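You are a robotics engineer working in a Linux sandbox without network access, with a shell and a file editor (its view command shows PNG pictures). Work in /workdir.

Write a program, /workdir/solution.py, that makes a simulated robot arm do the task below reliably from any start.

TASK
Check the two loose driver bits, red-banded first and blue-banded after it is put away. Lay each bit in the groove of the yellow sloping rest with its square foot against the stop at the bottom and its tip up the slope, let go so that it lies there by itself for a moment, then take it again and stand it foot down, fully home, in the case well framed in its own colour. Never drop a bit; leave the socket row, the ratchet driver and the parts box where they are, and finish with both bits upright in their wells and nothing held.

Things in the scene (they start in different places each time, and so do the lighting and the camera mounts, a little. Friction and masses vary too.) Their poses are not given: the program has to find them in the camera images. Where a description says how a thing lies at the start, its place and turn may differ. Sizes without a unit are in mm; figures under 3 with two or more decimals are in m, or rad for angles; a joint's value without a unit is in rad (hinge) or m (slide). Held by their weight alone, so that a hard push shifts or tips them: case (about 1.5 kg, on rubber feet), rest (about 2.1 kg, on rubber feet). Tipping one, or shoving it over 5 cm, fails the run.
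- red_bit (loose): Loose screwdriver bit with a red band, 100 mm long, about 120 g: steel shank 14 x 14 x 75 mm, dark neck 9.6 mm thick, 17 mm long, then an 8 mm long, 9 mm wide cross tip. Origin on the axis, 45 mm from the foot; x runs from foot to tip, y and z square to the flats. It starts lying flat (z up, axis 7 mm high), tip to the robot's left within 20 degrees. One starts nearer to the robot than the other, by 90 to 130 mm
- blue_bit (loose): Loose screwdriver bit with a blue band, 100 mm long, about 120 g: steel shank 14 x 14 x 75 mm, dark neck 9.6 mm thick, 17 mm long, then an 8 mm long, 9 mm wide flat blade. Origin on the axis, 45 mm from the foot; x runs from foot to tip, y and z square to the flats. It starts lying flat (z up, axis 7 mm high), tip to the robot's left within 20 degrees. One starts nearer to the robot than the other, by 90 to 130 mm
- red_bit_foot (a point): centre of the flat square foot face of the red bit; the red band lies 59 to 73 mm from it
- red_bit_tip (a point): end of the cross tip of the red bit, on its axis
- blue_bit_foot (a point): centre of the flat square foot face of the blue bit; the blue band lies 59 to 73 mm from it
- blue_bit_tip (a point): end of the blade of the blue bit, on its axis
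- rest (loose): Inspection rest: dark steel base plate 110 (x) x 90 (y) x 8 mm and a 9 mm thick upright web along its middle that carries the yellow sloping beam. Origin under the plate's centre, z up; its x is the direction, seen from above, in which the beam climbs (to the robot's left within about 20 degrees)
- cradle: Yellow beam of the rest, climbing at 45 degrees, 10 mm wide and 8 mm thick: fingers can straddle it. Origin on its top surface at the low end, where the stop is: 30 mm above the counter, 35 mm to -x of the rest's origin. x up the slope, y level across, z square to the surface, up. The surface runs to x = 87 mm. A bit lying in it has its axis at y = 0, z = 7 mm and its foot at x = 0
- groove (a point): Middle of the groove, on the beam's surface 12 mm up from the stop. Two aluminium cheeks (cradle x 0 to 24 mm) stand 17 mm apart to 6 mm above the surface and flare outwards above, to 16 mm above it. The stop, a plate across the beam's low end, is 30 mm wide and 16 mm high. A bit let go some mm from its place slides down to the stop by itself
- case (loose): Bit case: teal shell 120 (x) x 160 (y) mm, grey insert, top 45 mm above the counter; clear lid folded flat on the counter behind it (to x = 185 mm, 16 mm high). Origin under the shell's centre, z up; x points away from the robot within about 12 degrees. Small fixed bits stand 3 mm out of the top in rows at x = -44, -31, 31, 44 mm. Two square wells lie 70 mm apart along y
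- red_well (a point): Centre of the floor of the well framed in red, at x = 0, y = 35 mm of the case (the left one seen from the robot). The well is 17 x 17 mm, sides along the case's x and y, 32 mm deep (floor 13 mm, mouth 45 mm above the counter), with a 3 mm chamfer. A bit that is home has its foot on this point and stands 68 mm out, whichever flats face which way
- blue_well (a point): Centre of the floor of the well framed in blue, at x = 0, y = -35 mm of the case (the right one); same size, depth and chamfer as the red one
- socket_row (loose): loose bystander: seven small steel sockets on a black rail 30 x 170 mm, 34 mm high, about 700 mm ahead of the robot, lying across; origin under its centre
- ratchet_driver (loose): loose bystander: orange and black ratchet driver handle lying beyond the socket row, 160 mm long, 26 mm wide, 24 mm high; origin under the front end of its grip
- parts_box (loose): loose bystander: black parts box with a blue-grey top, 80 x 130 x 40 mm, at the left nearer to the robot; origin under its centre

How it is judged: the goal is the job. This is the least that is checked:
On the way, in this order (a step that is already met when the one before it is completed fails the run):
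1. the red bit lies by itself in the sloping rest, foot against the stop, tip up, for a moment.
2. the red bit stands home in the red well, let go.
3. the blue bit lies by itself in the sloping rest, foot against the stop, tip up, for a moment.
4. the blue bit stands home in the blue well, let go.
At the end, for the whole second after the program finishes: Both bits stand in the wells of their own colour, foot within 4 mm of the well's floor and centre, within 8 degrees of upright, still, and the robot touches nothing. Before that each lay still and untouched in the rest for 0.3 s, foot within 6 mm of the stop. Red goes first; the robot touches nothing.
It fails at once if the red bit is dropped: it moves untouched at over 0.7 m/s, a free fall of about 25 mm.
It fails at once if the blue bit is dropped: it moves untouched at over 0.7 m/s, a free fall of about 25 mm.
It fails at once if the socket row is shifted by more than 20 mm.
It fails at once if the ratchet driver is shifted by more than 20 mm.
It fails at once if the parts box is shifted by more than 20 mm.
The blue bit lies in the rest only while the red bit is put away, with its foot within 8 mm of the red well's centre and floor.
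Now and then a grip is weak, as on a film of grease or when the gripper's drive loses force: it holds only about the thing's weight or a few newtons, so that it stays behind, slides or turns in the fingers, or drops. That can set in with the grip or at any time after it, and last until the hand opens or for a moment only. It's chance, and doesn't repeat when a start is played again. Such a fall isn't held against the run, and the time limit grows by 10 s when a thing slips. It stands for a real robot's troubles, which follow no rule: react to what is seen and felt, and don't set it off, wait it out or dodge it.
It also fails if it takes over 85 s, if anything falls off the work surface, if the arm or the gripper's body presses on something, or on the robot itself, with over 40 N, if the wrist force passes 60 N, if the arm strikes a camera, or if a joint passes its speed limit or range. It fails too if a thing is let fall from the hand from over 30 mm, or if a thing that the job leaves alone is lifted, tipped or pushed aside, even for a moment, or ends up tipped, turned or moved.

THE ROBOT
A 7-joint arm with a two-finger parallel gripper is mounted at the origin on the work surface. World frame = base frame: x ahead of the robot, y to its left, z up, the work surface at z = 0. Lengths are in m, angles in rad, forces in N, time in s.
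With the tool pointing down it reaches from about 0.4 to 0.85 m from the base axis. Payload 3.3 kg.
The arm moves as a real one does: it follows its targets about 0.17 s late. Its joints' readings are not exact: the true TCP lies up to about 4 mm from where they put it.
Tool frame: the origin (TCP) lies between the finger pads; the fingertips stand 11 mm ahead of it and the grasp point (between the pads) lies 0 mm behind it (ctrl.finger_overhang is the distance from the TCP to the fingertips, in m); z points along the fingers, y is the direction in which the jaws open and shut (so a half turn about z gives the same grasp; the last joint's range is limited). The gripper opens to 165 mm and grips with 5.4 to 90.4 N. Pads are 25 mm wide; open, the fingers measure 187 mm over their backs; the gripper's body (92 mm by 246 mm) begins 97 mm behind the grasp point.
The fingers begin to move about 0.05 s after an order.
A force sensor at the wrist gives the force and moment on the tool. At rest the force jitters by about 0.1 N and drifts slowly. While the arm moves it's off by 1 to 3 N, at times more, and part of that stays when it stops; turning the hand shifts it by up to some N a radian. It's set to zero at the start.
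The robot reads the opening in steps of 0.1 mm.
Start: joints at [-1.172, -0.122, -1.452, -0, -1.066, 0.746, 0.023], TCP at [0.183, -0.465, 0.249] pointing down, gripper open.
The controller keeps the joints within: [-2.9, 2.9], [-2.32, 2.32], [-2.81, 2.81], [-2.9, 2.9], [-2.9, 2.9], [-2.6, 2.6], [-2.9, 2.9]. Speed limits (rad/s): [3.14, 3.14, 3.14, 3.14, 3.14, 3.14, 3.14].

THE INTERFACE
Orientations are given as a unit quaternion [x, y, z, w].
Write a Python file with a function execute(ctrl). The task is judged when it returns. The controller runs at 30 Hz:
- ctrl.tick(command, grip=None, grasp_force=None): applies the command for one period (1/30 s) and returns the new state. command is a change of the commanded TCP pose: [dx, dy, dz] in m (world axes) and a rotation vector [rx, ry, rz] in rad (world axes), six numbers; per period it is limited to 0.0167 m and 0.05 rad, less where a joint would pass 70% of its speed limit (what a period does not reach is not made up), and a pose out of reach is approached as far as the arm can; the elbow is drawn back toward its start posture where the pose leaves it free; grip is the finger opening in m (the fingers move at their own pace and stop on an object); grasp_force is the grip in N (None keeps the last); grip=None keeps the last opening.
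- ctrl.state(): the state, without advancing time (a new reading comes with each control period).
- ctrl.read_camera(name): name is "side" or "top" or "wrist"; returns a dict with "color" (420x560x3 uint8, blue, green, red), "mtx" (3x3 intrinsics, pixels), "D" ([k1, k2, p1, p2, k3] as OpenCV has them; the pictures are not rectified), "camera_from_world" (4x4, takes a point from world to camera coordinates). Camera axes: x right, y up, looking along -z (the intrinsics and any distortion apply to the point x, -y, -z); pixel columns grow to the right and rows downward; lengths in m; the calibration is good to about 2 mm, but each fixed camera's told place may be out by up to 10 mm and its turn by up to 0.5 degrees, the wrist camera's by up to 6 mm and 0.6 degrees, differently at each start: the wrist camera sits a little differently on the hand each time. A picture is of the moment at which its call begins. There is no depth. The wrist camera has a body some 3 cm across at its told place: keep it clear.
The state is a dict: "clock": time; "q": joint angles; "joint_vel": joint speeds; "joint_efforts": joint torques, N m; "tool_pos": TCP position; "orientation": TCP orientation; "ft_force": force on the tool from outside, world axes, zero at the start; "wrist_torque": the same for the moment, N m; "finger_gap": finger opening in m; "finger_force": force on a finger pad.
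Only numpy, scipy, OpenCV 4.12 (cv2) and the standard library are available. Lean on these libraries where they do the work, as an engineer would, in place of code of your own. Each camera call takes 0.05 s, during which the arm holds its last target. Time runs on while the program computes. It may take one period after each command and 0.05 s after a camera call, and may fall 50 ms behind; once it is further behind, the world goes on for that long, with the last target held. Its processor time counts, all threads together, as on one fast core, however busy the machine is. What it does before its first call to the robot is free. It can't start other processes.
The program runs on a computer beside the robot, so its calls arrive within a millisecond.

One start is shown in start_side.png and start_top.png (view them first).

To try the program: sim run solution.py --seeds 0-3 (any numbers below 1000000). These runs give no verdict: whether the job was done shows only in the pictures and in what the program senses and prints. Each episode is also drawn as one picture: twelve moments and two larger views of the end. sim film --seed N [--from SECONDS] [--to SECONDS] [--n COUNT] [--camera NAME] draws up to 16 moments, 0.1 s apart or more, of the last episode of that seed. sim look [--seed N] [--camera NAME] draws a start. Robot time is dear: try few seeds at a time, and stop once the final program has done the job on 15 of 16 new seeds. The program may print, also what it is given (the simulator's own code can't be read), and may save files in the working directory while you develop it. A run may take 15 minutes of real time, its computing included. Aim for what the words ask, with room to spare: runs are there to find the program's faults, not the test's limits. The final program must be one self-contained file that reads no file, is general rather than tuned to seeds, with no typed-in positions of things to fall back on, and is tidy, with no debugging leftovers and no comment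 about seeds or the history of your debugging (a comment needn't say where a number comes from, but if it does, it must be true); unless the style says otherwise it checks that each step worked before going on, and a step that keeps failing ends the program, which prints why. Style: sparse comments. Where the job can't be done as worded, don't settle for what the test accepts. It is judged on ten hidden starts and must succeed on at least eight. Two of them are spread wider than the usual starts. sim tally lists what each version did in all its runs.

View /workdir/start_side.png

View /workdir/start_top.png

```bash
cd /workdir; ls -la; sim --help; sim run --help; sim film --help; sim look --help; nproc; python3 -V
```

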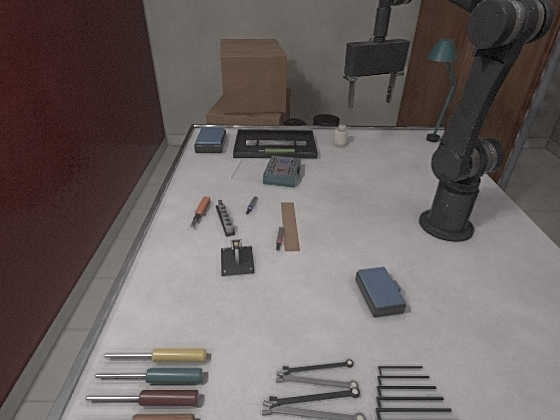

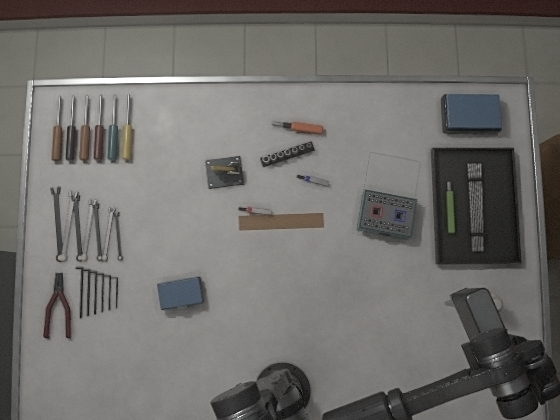

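```text
total 620
drwxr-xr-x  3 agent agent   4096 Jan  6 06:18 .
drwxr-xr-x 23 root  root    4096 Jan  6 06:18 ..
drwxr-xr-x  2 agent agent   4096 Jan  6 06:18 pics
-rw-r--r--  1 agent agent 329650 Jan  1  1970 start_side.png
-rw-r--r--  1 agent agent 290268 Jan  1  1970 start_top.png
usage: sim [-h] {run,look,film,tally} ...

positional arguments:
  {run,look,film,tally}

options:
  -h, --help            show this help message and exit
usage: sim run [-h] [--seeds SEEDS] [--film] program

positional arguments:
  program

options:
  -h, --help     show this help message and exit
  --seeds SEEDS
  --film
usage: sim film [-h] [--seed SEED] [--from START] [--to STOP] [--n N]
                [--camera CAMERA]

options:
  -h, --help       show this help message and exit
  --seed SEED
  --from START
  --to STOP
  --n N
  --camera CAMERA
usage: sim look [-h] [--seed SEED] [--camera CAMERA]

options:
  -h, --help       show this help message and exit
  --seed SEED
  --camera CAMERA
4
Python 3.13.15
```

```bash
cd /workdir; for s in 0 1 2 3 4 5; do sim look --seed $s --camera top; done; sim look --seed 0 --camera wrist; sim look --seed 0; ls pics
cat > probe.py <<'E'
import numpy as np, pickle
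def execute(ctrl):
    np.set_printoptions(precision=4, suppress=True)
    print(ctrl.state(), ctrl.finger_overhang, [a for a in dir(ctrl) if not a.startswith('_')])
    d={}
    for n in ['top','side','wrist']:
        c=ctrl.read_camera(n); d[n]=c
        print(n,c['mtx'],c['D'],np.linalg.inv(c['camera_from_world']), c.keys())
E
sim run probe.py --seeds 0; python3 -c "import cv2,scipy,numpy;print(cv2.__version__,scipy.__version__,numpy.__version__)"; pip list 2>/dev/null
```

```text
picture: /workdir/pics/look_1.png
picture: /workdir/pics/look_2.png
picture: /workdir/pics/look_3.png
picture: /workdir/pics/look_4.png
picture: /workdir/pics/look_5.png
picture: /workdir/pics/look_6.png
picture: /workdir/pics/look_7.png
picture: /workdir/pics/look_8.png
look_1.png
look_2.png
look_3.png
look_4.png
look_5.png
look_6.png
look_7.png
look_8.png
seed 0: ran (1.45 s)
  peaks (forces smoothed over 0.04 s; joint_speed as a share of its limit): {'wrist_N': 0.07, 'joint_speed': 0.0}
  printed:
    {'clock': 0.0, 'q': array([-1.1721, -0.1201, -1.4545,  0.    , -1.0671,  0.746 ,  0.0232]), 'joint_vel': array([-0.0017, -0.0008, -0.0033,  0.0001,  0.0016,  0.0052,  0.0007]), 'joint_efforts': array([  1.7102, -22.426 ,  26.5816,  -1.6605,   2.4915,   0.0308,
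             0.0644]), 'tool_pos': array([ 0.1828, -0.4639,  0.2469]), 'orientation': array([ 0.5627,  0.8266,  0.0016, -0.0024]), 'ft_force': array([0., 0., 0.]), 'wrist_torque': array([-0.0045, -0.0029, -0.0067]), 'finger_force': 0.0, 'finger_gap': 0.16529100000000002} 0.011 ['PlanningError', 'finger_overhang', 'read_camera', 'state', 'tick']
    top [[540.3989   0.     275.8113]
     [  0.     540.3989 211.456 ]
     [  0.       0.       1.    ]] [-0.0958  0.      0.      0.      0.    ] [[-0.0102  0.9903 -0.1387  0.3339]
     [-0.9999 -0.01    0.0019  0.0135]
     [ 0.0005  0.1387  0.9903  1.614 ]
     [ 0.      0.      0.      1.    ]] dict_keys(['color', 'mtx', 'D', 'camera_from_world'])
    side [[370.3835   0.     277.6109]
     [  0.     370.3835 204.821 ]
     [  0.       0.       1.    ]] [0.0099 0.     0.     0.     0.    ] [[-0.9998  0.0189  0.0077  0.561 ]
     [-0.004  -0.5499  0.8353  0.9682]
     [ 0.02    0.835   0.5498  0.6784]
     [ 0.      0.      0.      1.    ]] dict_keys(['color', 'mtx', 'D', 'camera_from_world'])
    wrist [[415.4554   0.     278.6428]
     [  0.     415.4554 203.2517]
     [  0.       0.       1.    ]] [-0.0862  0.      0.      0.      0.    ] [[-0.9307  0.356   0.0836  0.1903]
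     [-0.3657 -0.9068 -0.2095 -0.5388]
     [ 0.0013 -0.2255  0.9742  0.4446]
     [ 0.      0.      0.      1.    ]] dict_keys(['color', 'mtx', 'D', 'camera_from_world'])
1 run
4.12.0 1.16.1 2.3.5
```

```bash
cd /workdir; python3 -c "
import cv2,numpy as np
I=[cv2.imread(f'pics/look_{i}.png') for i in range(1,9)]
print([i.shape for i in I])
cv2.imwrite('m.png',np.vstack([np.hstack(I[0:3]),np.hstack(I[3:6])]))"
```

View /workdir/m.png

View /workdir/pics/look_7.png

```text
[(420, 560, 3), (420, 560, 3), (420, 560, 3), (420, 560, 3), (420, 560, 3), (420, 560, 3), (420, 560, 3), (420, 560, 3)]
```

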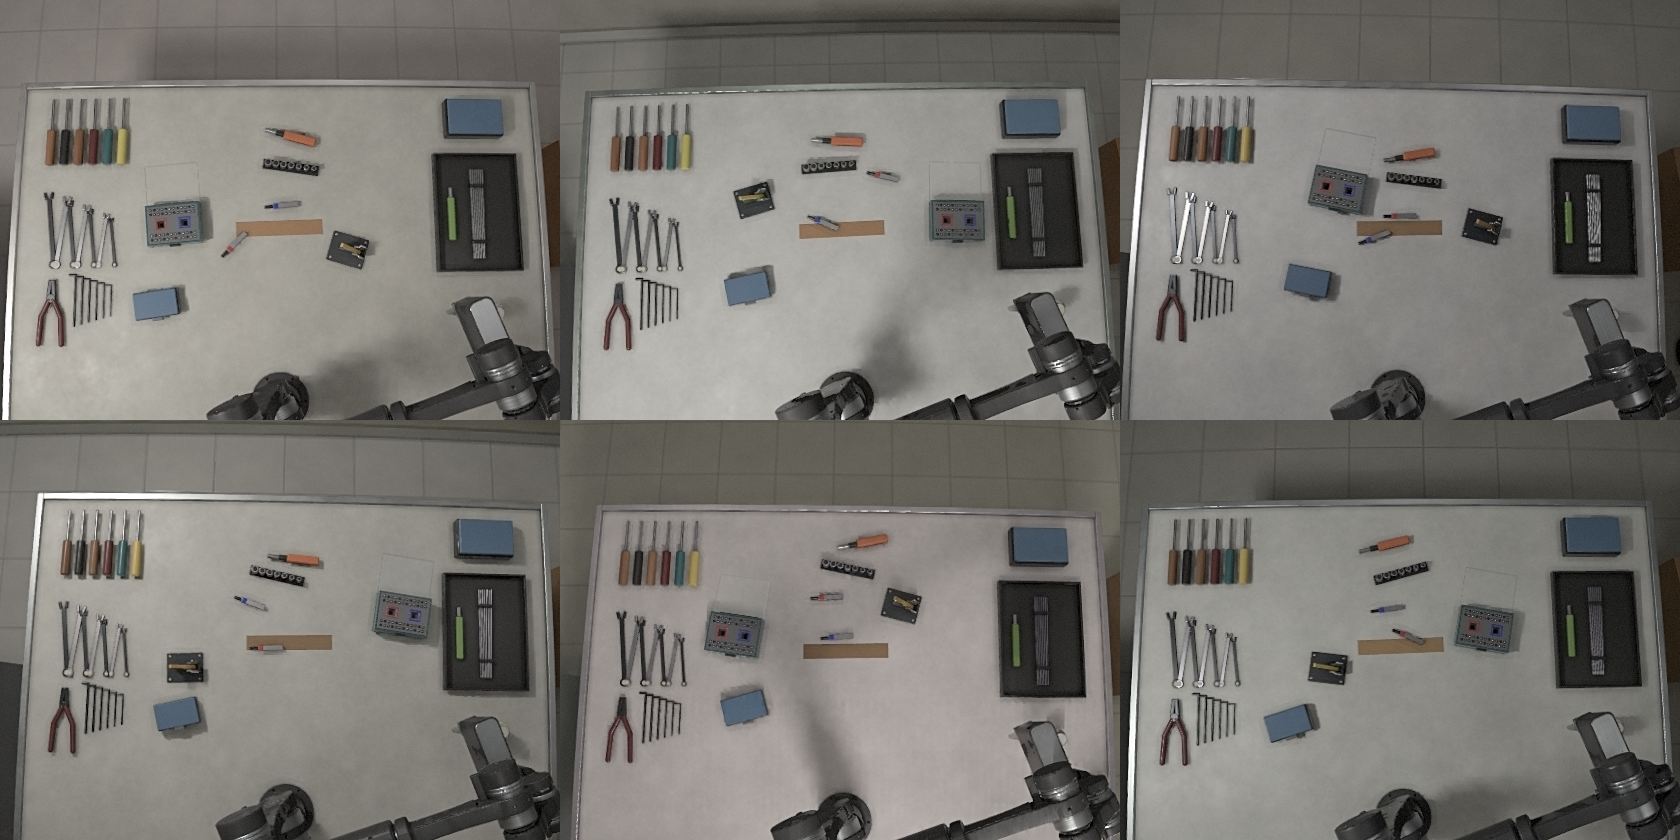

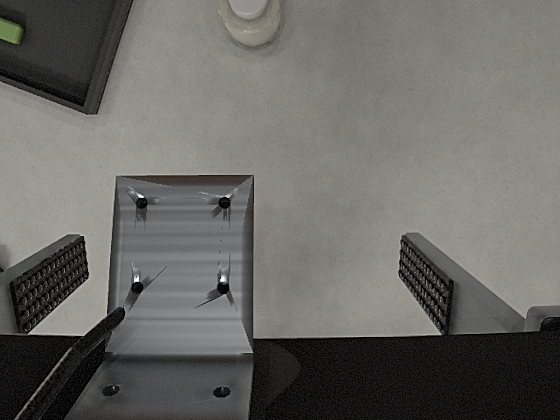

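```bash
cd /workdir; mkdir -p data; cat > probe.py <<'E'
import numpy as np, pickle, cv2, time
from scipy.spatial.transform import Rotation as Ro
def down(yaw=0,tilt=0):
    return Ro.from_euler('z',yaw)*Ro.from_euler('x',tilt)*Ro.from_matrix([[0,1,0],[1,0,0],[0,0,-1]])
def execute(ctrl):
    np.set_printoptions(precision=4, suppress=True, linewidth=200)
    out=[];log=[]
    s=ctrl.state(); cur=[s['tool_pos'].copy(),Ro.from_quat(s['orientation'])]
    def snap(n):
        c=ctrl.read_camera(n); c['name']=n; c['state']=ctrl.state(); out.append(c)
    def go(p,R,grip=None,hold=14):
        p=np.array(p); d=p-cur[0]; r=(R*cur[1].inv()).as_rotvec()
        n=int(max(np.linalg.norm(d)/.014,np.linalg.norm(r)/.04)*1.5+6)
        u=np.linspace(0,1,n+1); u=u*u*(3-2*u)
        for k in np.diff(u): log.append(ctrl.tick(np.r_[d*k,r*k],grip=grip))
        for k in range(hold): log.append(ctrl.tick(np.zeros(6)))
        cur[:]=p,R; s=log[-1]
        print(round(s['clock'],2),s['tool_pos']-p,(Ro.from_quat(s['orientation'])*R.inv()).as_rotvec(),s['q'],s['ft_force'],s['finger_gap'])
    snap('top');snap('side');snap('wrist')
    go([.53,-.33,.16],down());snap('wrist')
    go([.53,-.33,.16],down(),.04,25);snap('wrist')
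    go([.53,-.33,.16],down(),.014,10);snap('wrist')
    go([.55,0,.12],down(),.165);snap('wrist');snap('side')
    go([.6,.26,.14],down());snap('wrist')
    go([.6,.26,.14],down(0,np.pi/4));snap('wrist');snap('side')
    go([.53,-.33,.16],down(0,np.pi/4));snap('wrist');snap('side')
    go([.53,-.33,.16],down(0,-np.pi/4));snap('wrist');snap('side')
    pickle.dump((out,log),open('data/p1.pkl','wb'))
E
sim run probe.py --seeds 1; python3 -c "
import cv2,numpy as np,pickle
o,l=pickle.load(open('data/p1.pkl','rb'))
I=[c['color'] for c in o[2:]]
cv2.imwrite('m.png',np.vstack([np.hstack(I[i:i+3]) for i in (0,3,6,9)]))"
```

View /workdir/m.png

```text
seed 1: ran (16.05 s)
  peaks (forces smoothed over 0.04 s; joint_speed as a share of its limit): {'wrist_N': 2.91, 'joint_speed': 0.33}
  printed:
    2.15 [-0.     -0.0007  0.0026] [-0.0052  0.0015  0.0005] [-0.5353  0.1882 -1.3184 -0.0053 -0.9091  0.7245  1.0346] [-0.7701 -0.0698 -0.0788] 0.16529100000000002
    3.23 [ 0.0008 -0.0015  0.0026] [-0.0063 -0.0003  0.0003] [-0.5358  0.189  -1.3176 -0.0053 -0.909   0.7226  1.0345] [-0.7153 -0.0763 -0.1503] 0.039984
    3.82 [ 0.0009 -0.0014  0.0026] [-0.0062 -0.0005  0.0003] [-0.5358  0.189  -1.3176 -0.005  -0.9092  0.7222  1.0344] [-0.4962 -0.171  -0.2883] 0.014042
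    5.7 [ 0.0005 -0.0013  0.003 ] [-0.0056 -0.0003  0.0004] [ 0.0235  0.0197 -1.5637 -0.0056 -0.9549  0.6031  1.5939] [-0.7908 -0.4218 -0.0809] 0.165053
    7.4 [ 0.0006 -0.0014  0.0025] [-0.0055 -0.0002  0.0003] [ 0.428   0.2702 -1.2657 -0.0051 -0.8757  0.7321  1.9983] [-0.7087 -0.4864 -0.0355] 0.165053
    9.08 [ 0.0012 -0.0016  0.003 ] [-0.0069 -0.0015 -0.0003] [-0.1109  0.2033 -1.5613  0.7745 -0.9016  0.607   1.3553] [-0.6663 -0.9986 -2.1762] 0.165053
    11.95 [-0.0003 -0.0011  0.0029] [-0.0044  0.0009 -0.0001] [-0.8989  0.7104 -0.8449  0.5579 -0.9207  1.2472  0.8522] [-0.6759 -1.0586 -1.8993] 0.165053
    14.65 [ 0.001  -0.0008  0.0029] [-0.0051 -0.0006  0.0009] [ 0.0202  0.0244 -1.7815 -0.8021 -0.9125  0.5068  1.753 ] [-0.6937  1.4483  1.0859] 0.165053
seed 1 drawn, picture: /workdir/pics/film_2_1.png
1 run
```

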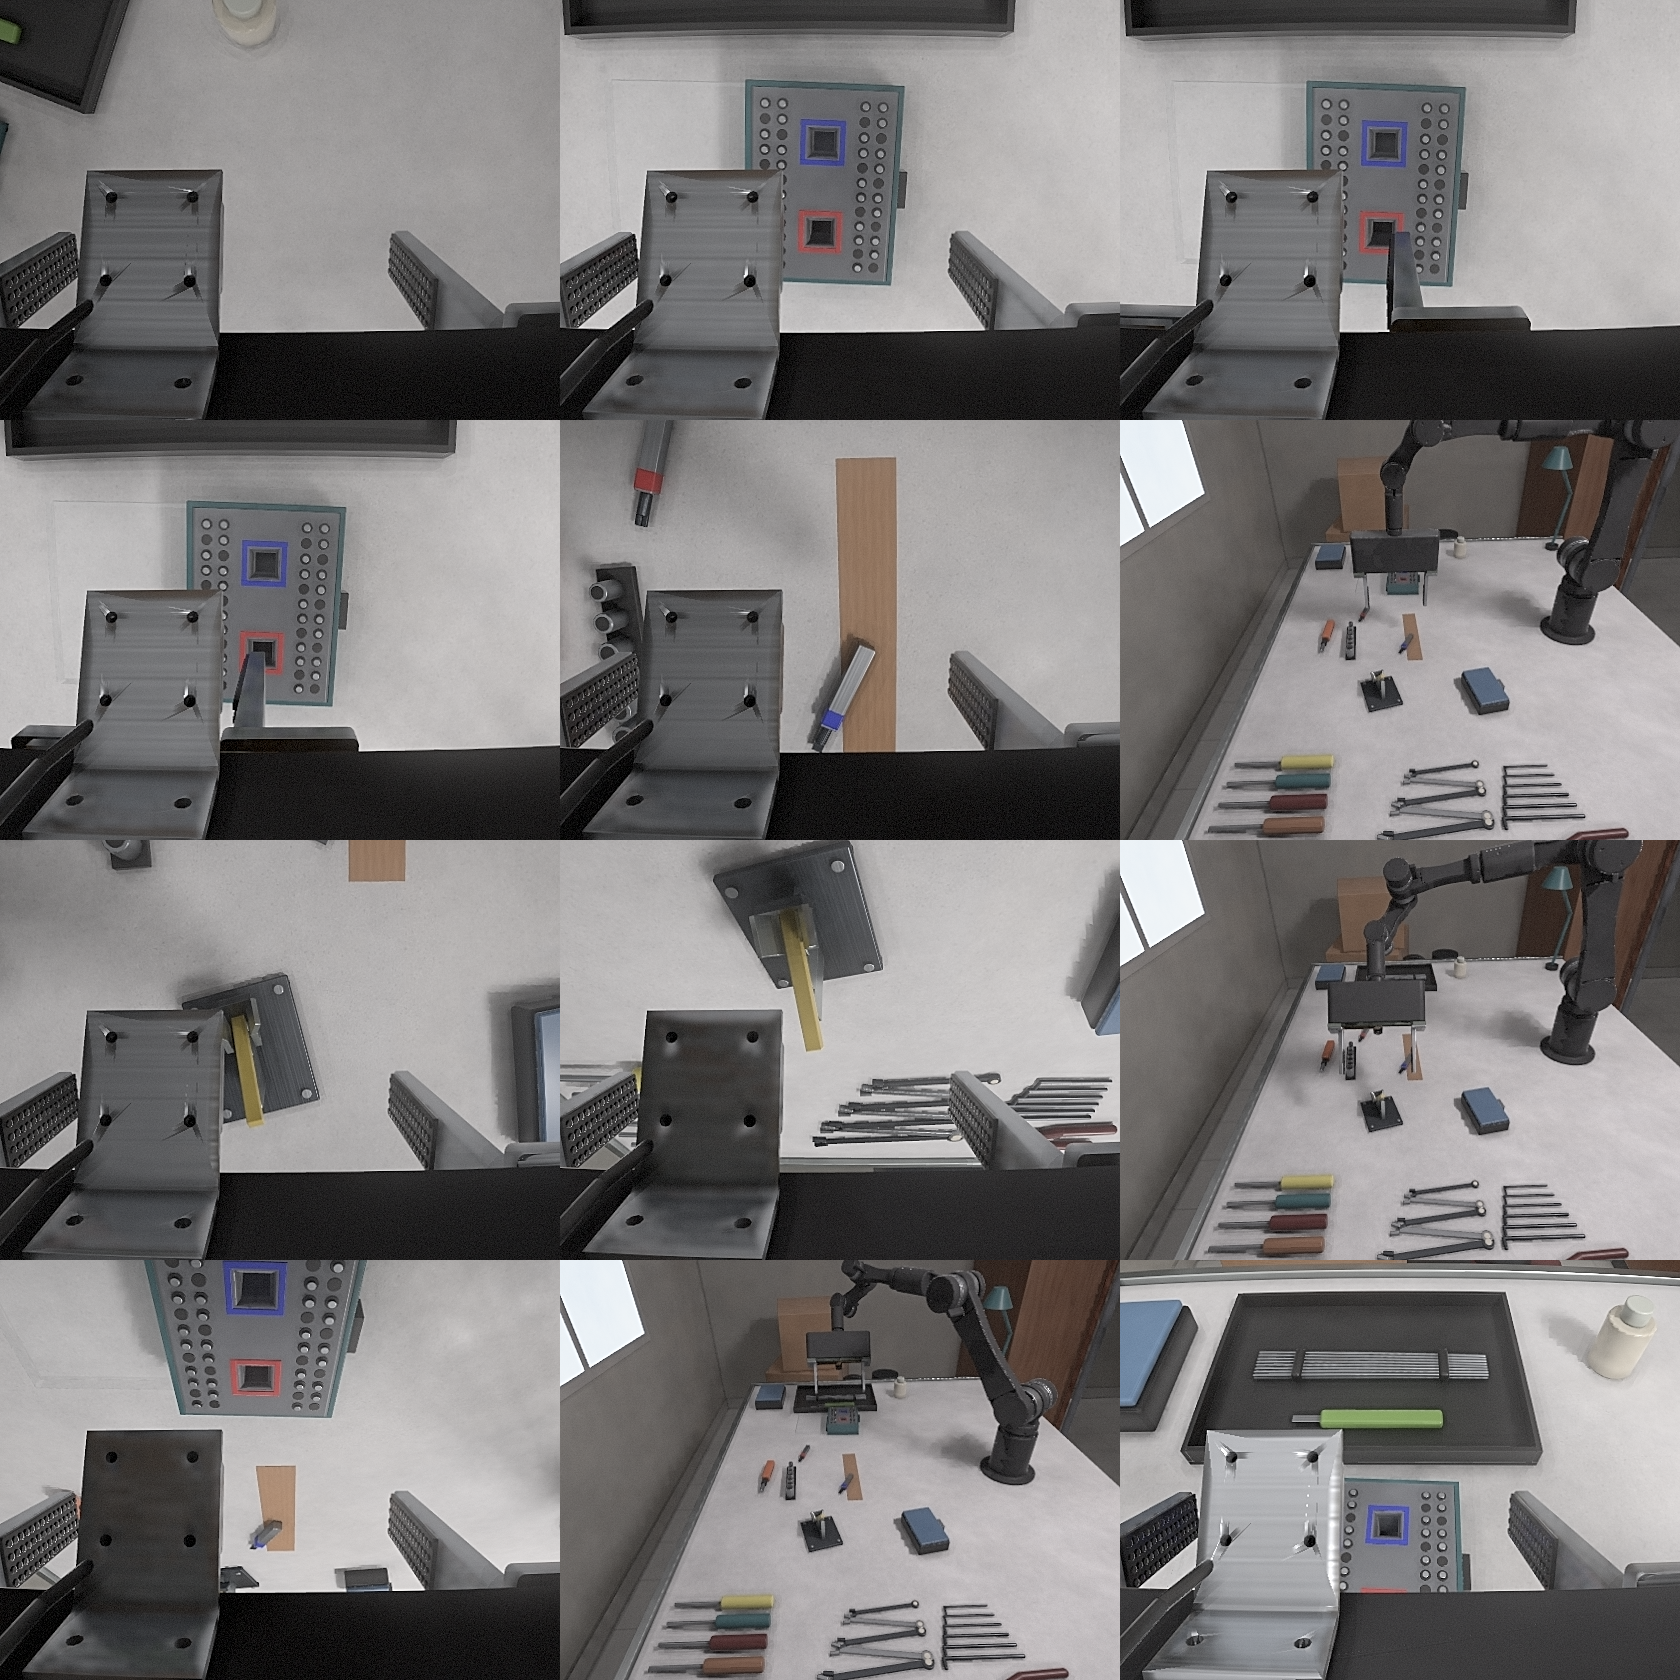

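```bash
cd /workdir; cat > probe0.py <<'E'
import pickle, zlib
def execute(ctrl):
    d={n:ctrl.read_camera(n) for n in ['wrist','top','side']}; d['state']=ctrl.state()
    h=zlib.crc32(d['top']['mtx'].tobytes()); print('ID',h)
    pickle.dump(d,open(f'data/s_{h}.pkl','wb'))
E
sim run probe0.py --seeds 0-23 > o.txt; grep ID o.txt | awk '{print "mv data/s_"$2".pkl data/start"NR-1".pkl"}' | sh; ls data; python3 -c "
import cv2,numpy as np,pickle
from scipy.spatial.transform import Rotation as Ro
np.set_printoptions(precision=2,suppress=True,linewidth=200)
D=[pickle.load(open(f'data/start{i}.pkl','rb')) for i in range(24)]
for d in D:
    s=d['state'];T=np.eye(4);T[:3,:3]=Ro.from_quat(s['orientation']).as_matrix();T[:3,3]=s['tool_pos']
    X=np.linalg.inv(T)@np.linalg.inv(d['wrist']['camera_from_world'])
    print(X[:3,3]*1e3,Ro.from_matrix(X[:3,:3]).as_euler('xyz',degrees=True),d['wrist']['mtx'][[0,0,1],[0,2,2]],d['wrist']['D'][0].round(3),s['tool_pos']*1e3)
I=[d['wrist']['color'] for d in D]
cv2.imwrite('m.png',np.vstack([np.hstack(I[i:i+3]) for i in (0,3,6,9)]))
I=[cv2.resize(d['top']['color'][90:330,130:460],None,fx=1.4,fy=1.4) for d in D]
cv2.imwrite('m2.png',np.vstack([np.hstack(I[i:i+4]) for i in range(0,24,4)]))"
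```

View /workdir/m.png

View /workdir/m2.png

```text
p1.pkl
start0.pkl
mv: cannot stat 'data/s_3722121764.pkl': No such file or directory
mv: cannot stat 'data/s_3722121764.pkl': No such file or directory
mv: cannot stat 'data/s_3722121764.pkl': No such file or directory
mv: cannot stat 'data/s_3722121764.pkl': No such file or directory
mv: cannot stat 'data/s_3722121764.pkl': No such file or directory
mv: cannot stat 'data/s_3722121764.pkl': No such file or directory
mv: cannot stat 'data/s_3722121764.pkl': No such file or directory
mv: cannot stat 'data/s_3722121764.pkl': No such file or directory
mv: cannot stat 'data/s_3722121764.pkl': No such file or directory
mv: cannot stat 'data/s_3722121764.pkl': No such file or directory
mv: cannot stat 'data/s_3722121764.pkl': No such file or directory
mv: cannot stat 'data/s_3722121764.pkl': No such file or directory
mv: cannot stat 'data/s_3722121764.pkl': No such file or directory
mv: cannot stat 'data/s_3722121764.pkl': No such file or directory
mv: cannot stat 'data/s_3722121764.pkl': No such file or directory
mv: cannot stat 'data/s_3722121764.pkl': No such file or directory
mv: cannot stat 'data/s_3722121764.pkl': No such file or directory
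mv: cannot stat 'data/s_3722121764.pkl': No such file or directory
mv: cannot stat 'data/s_3722121764.pkl': No such file or directory
mv: cannot stat 'data/s_3722121764.pkl': No such file or directory
mv: cannot stat 'data/s_3722121764.pkl': No such file or directory
mv: cannot stat 'data/s_3722121764.pkl': No such file or directory
mv: cannot stat 'data/s_3722121764.pkl': No such file or directory
Traceback (most recent call last):
  File "<string>", line 5, in <module>
    D=[pickle.load(open(f'data/start{i}.pkl','rb')) for i in range(24)]
                   ~~~~^^^^^^^^^^^^^^^^^^^^^^^^^^^
FileNotFoundError: [Errno 2] No such file or directory: 'data/start1.pkl'
```

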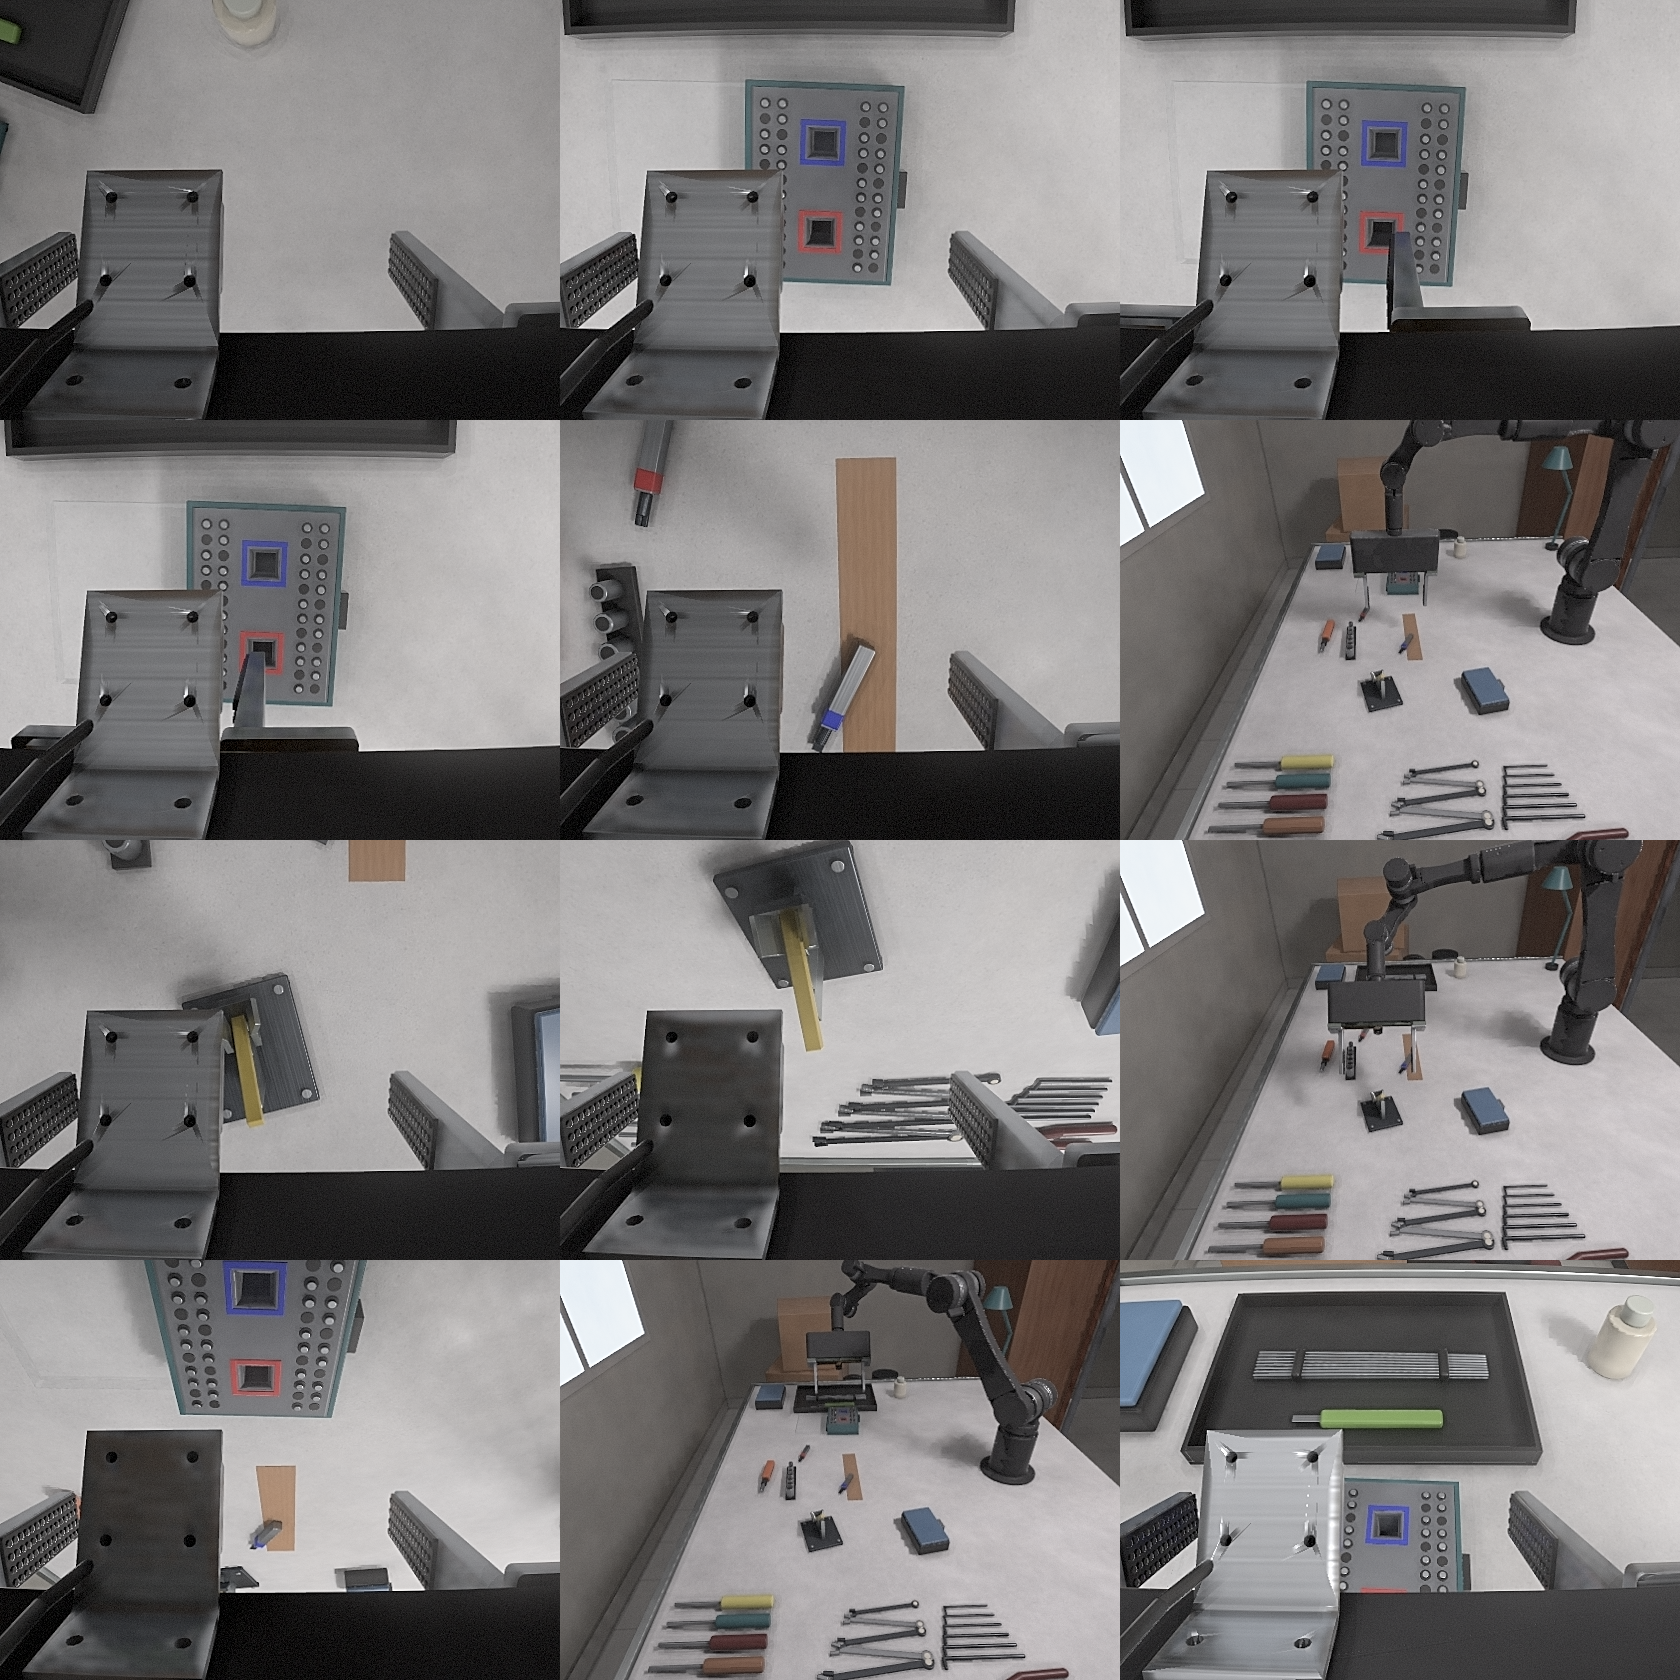

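```text
The path /workdir/m2.png does not exist. Please provide a valid path.
```

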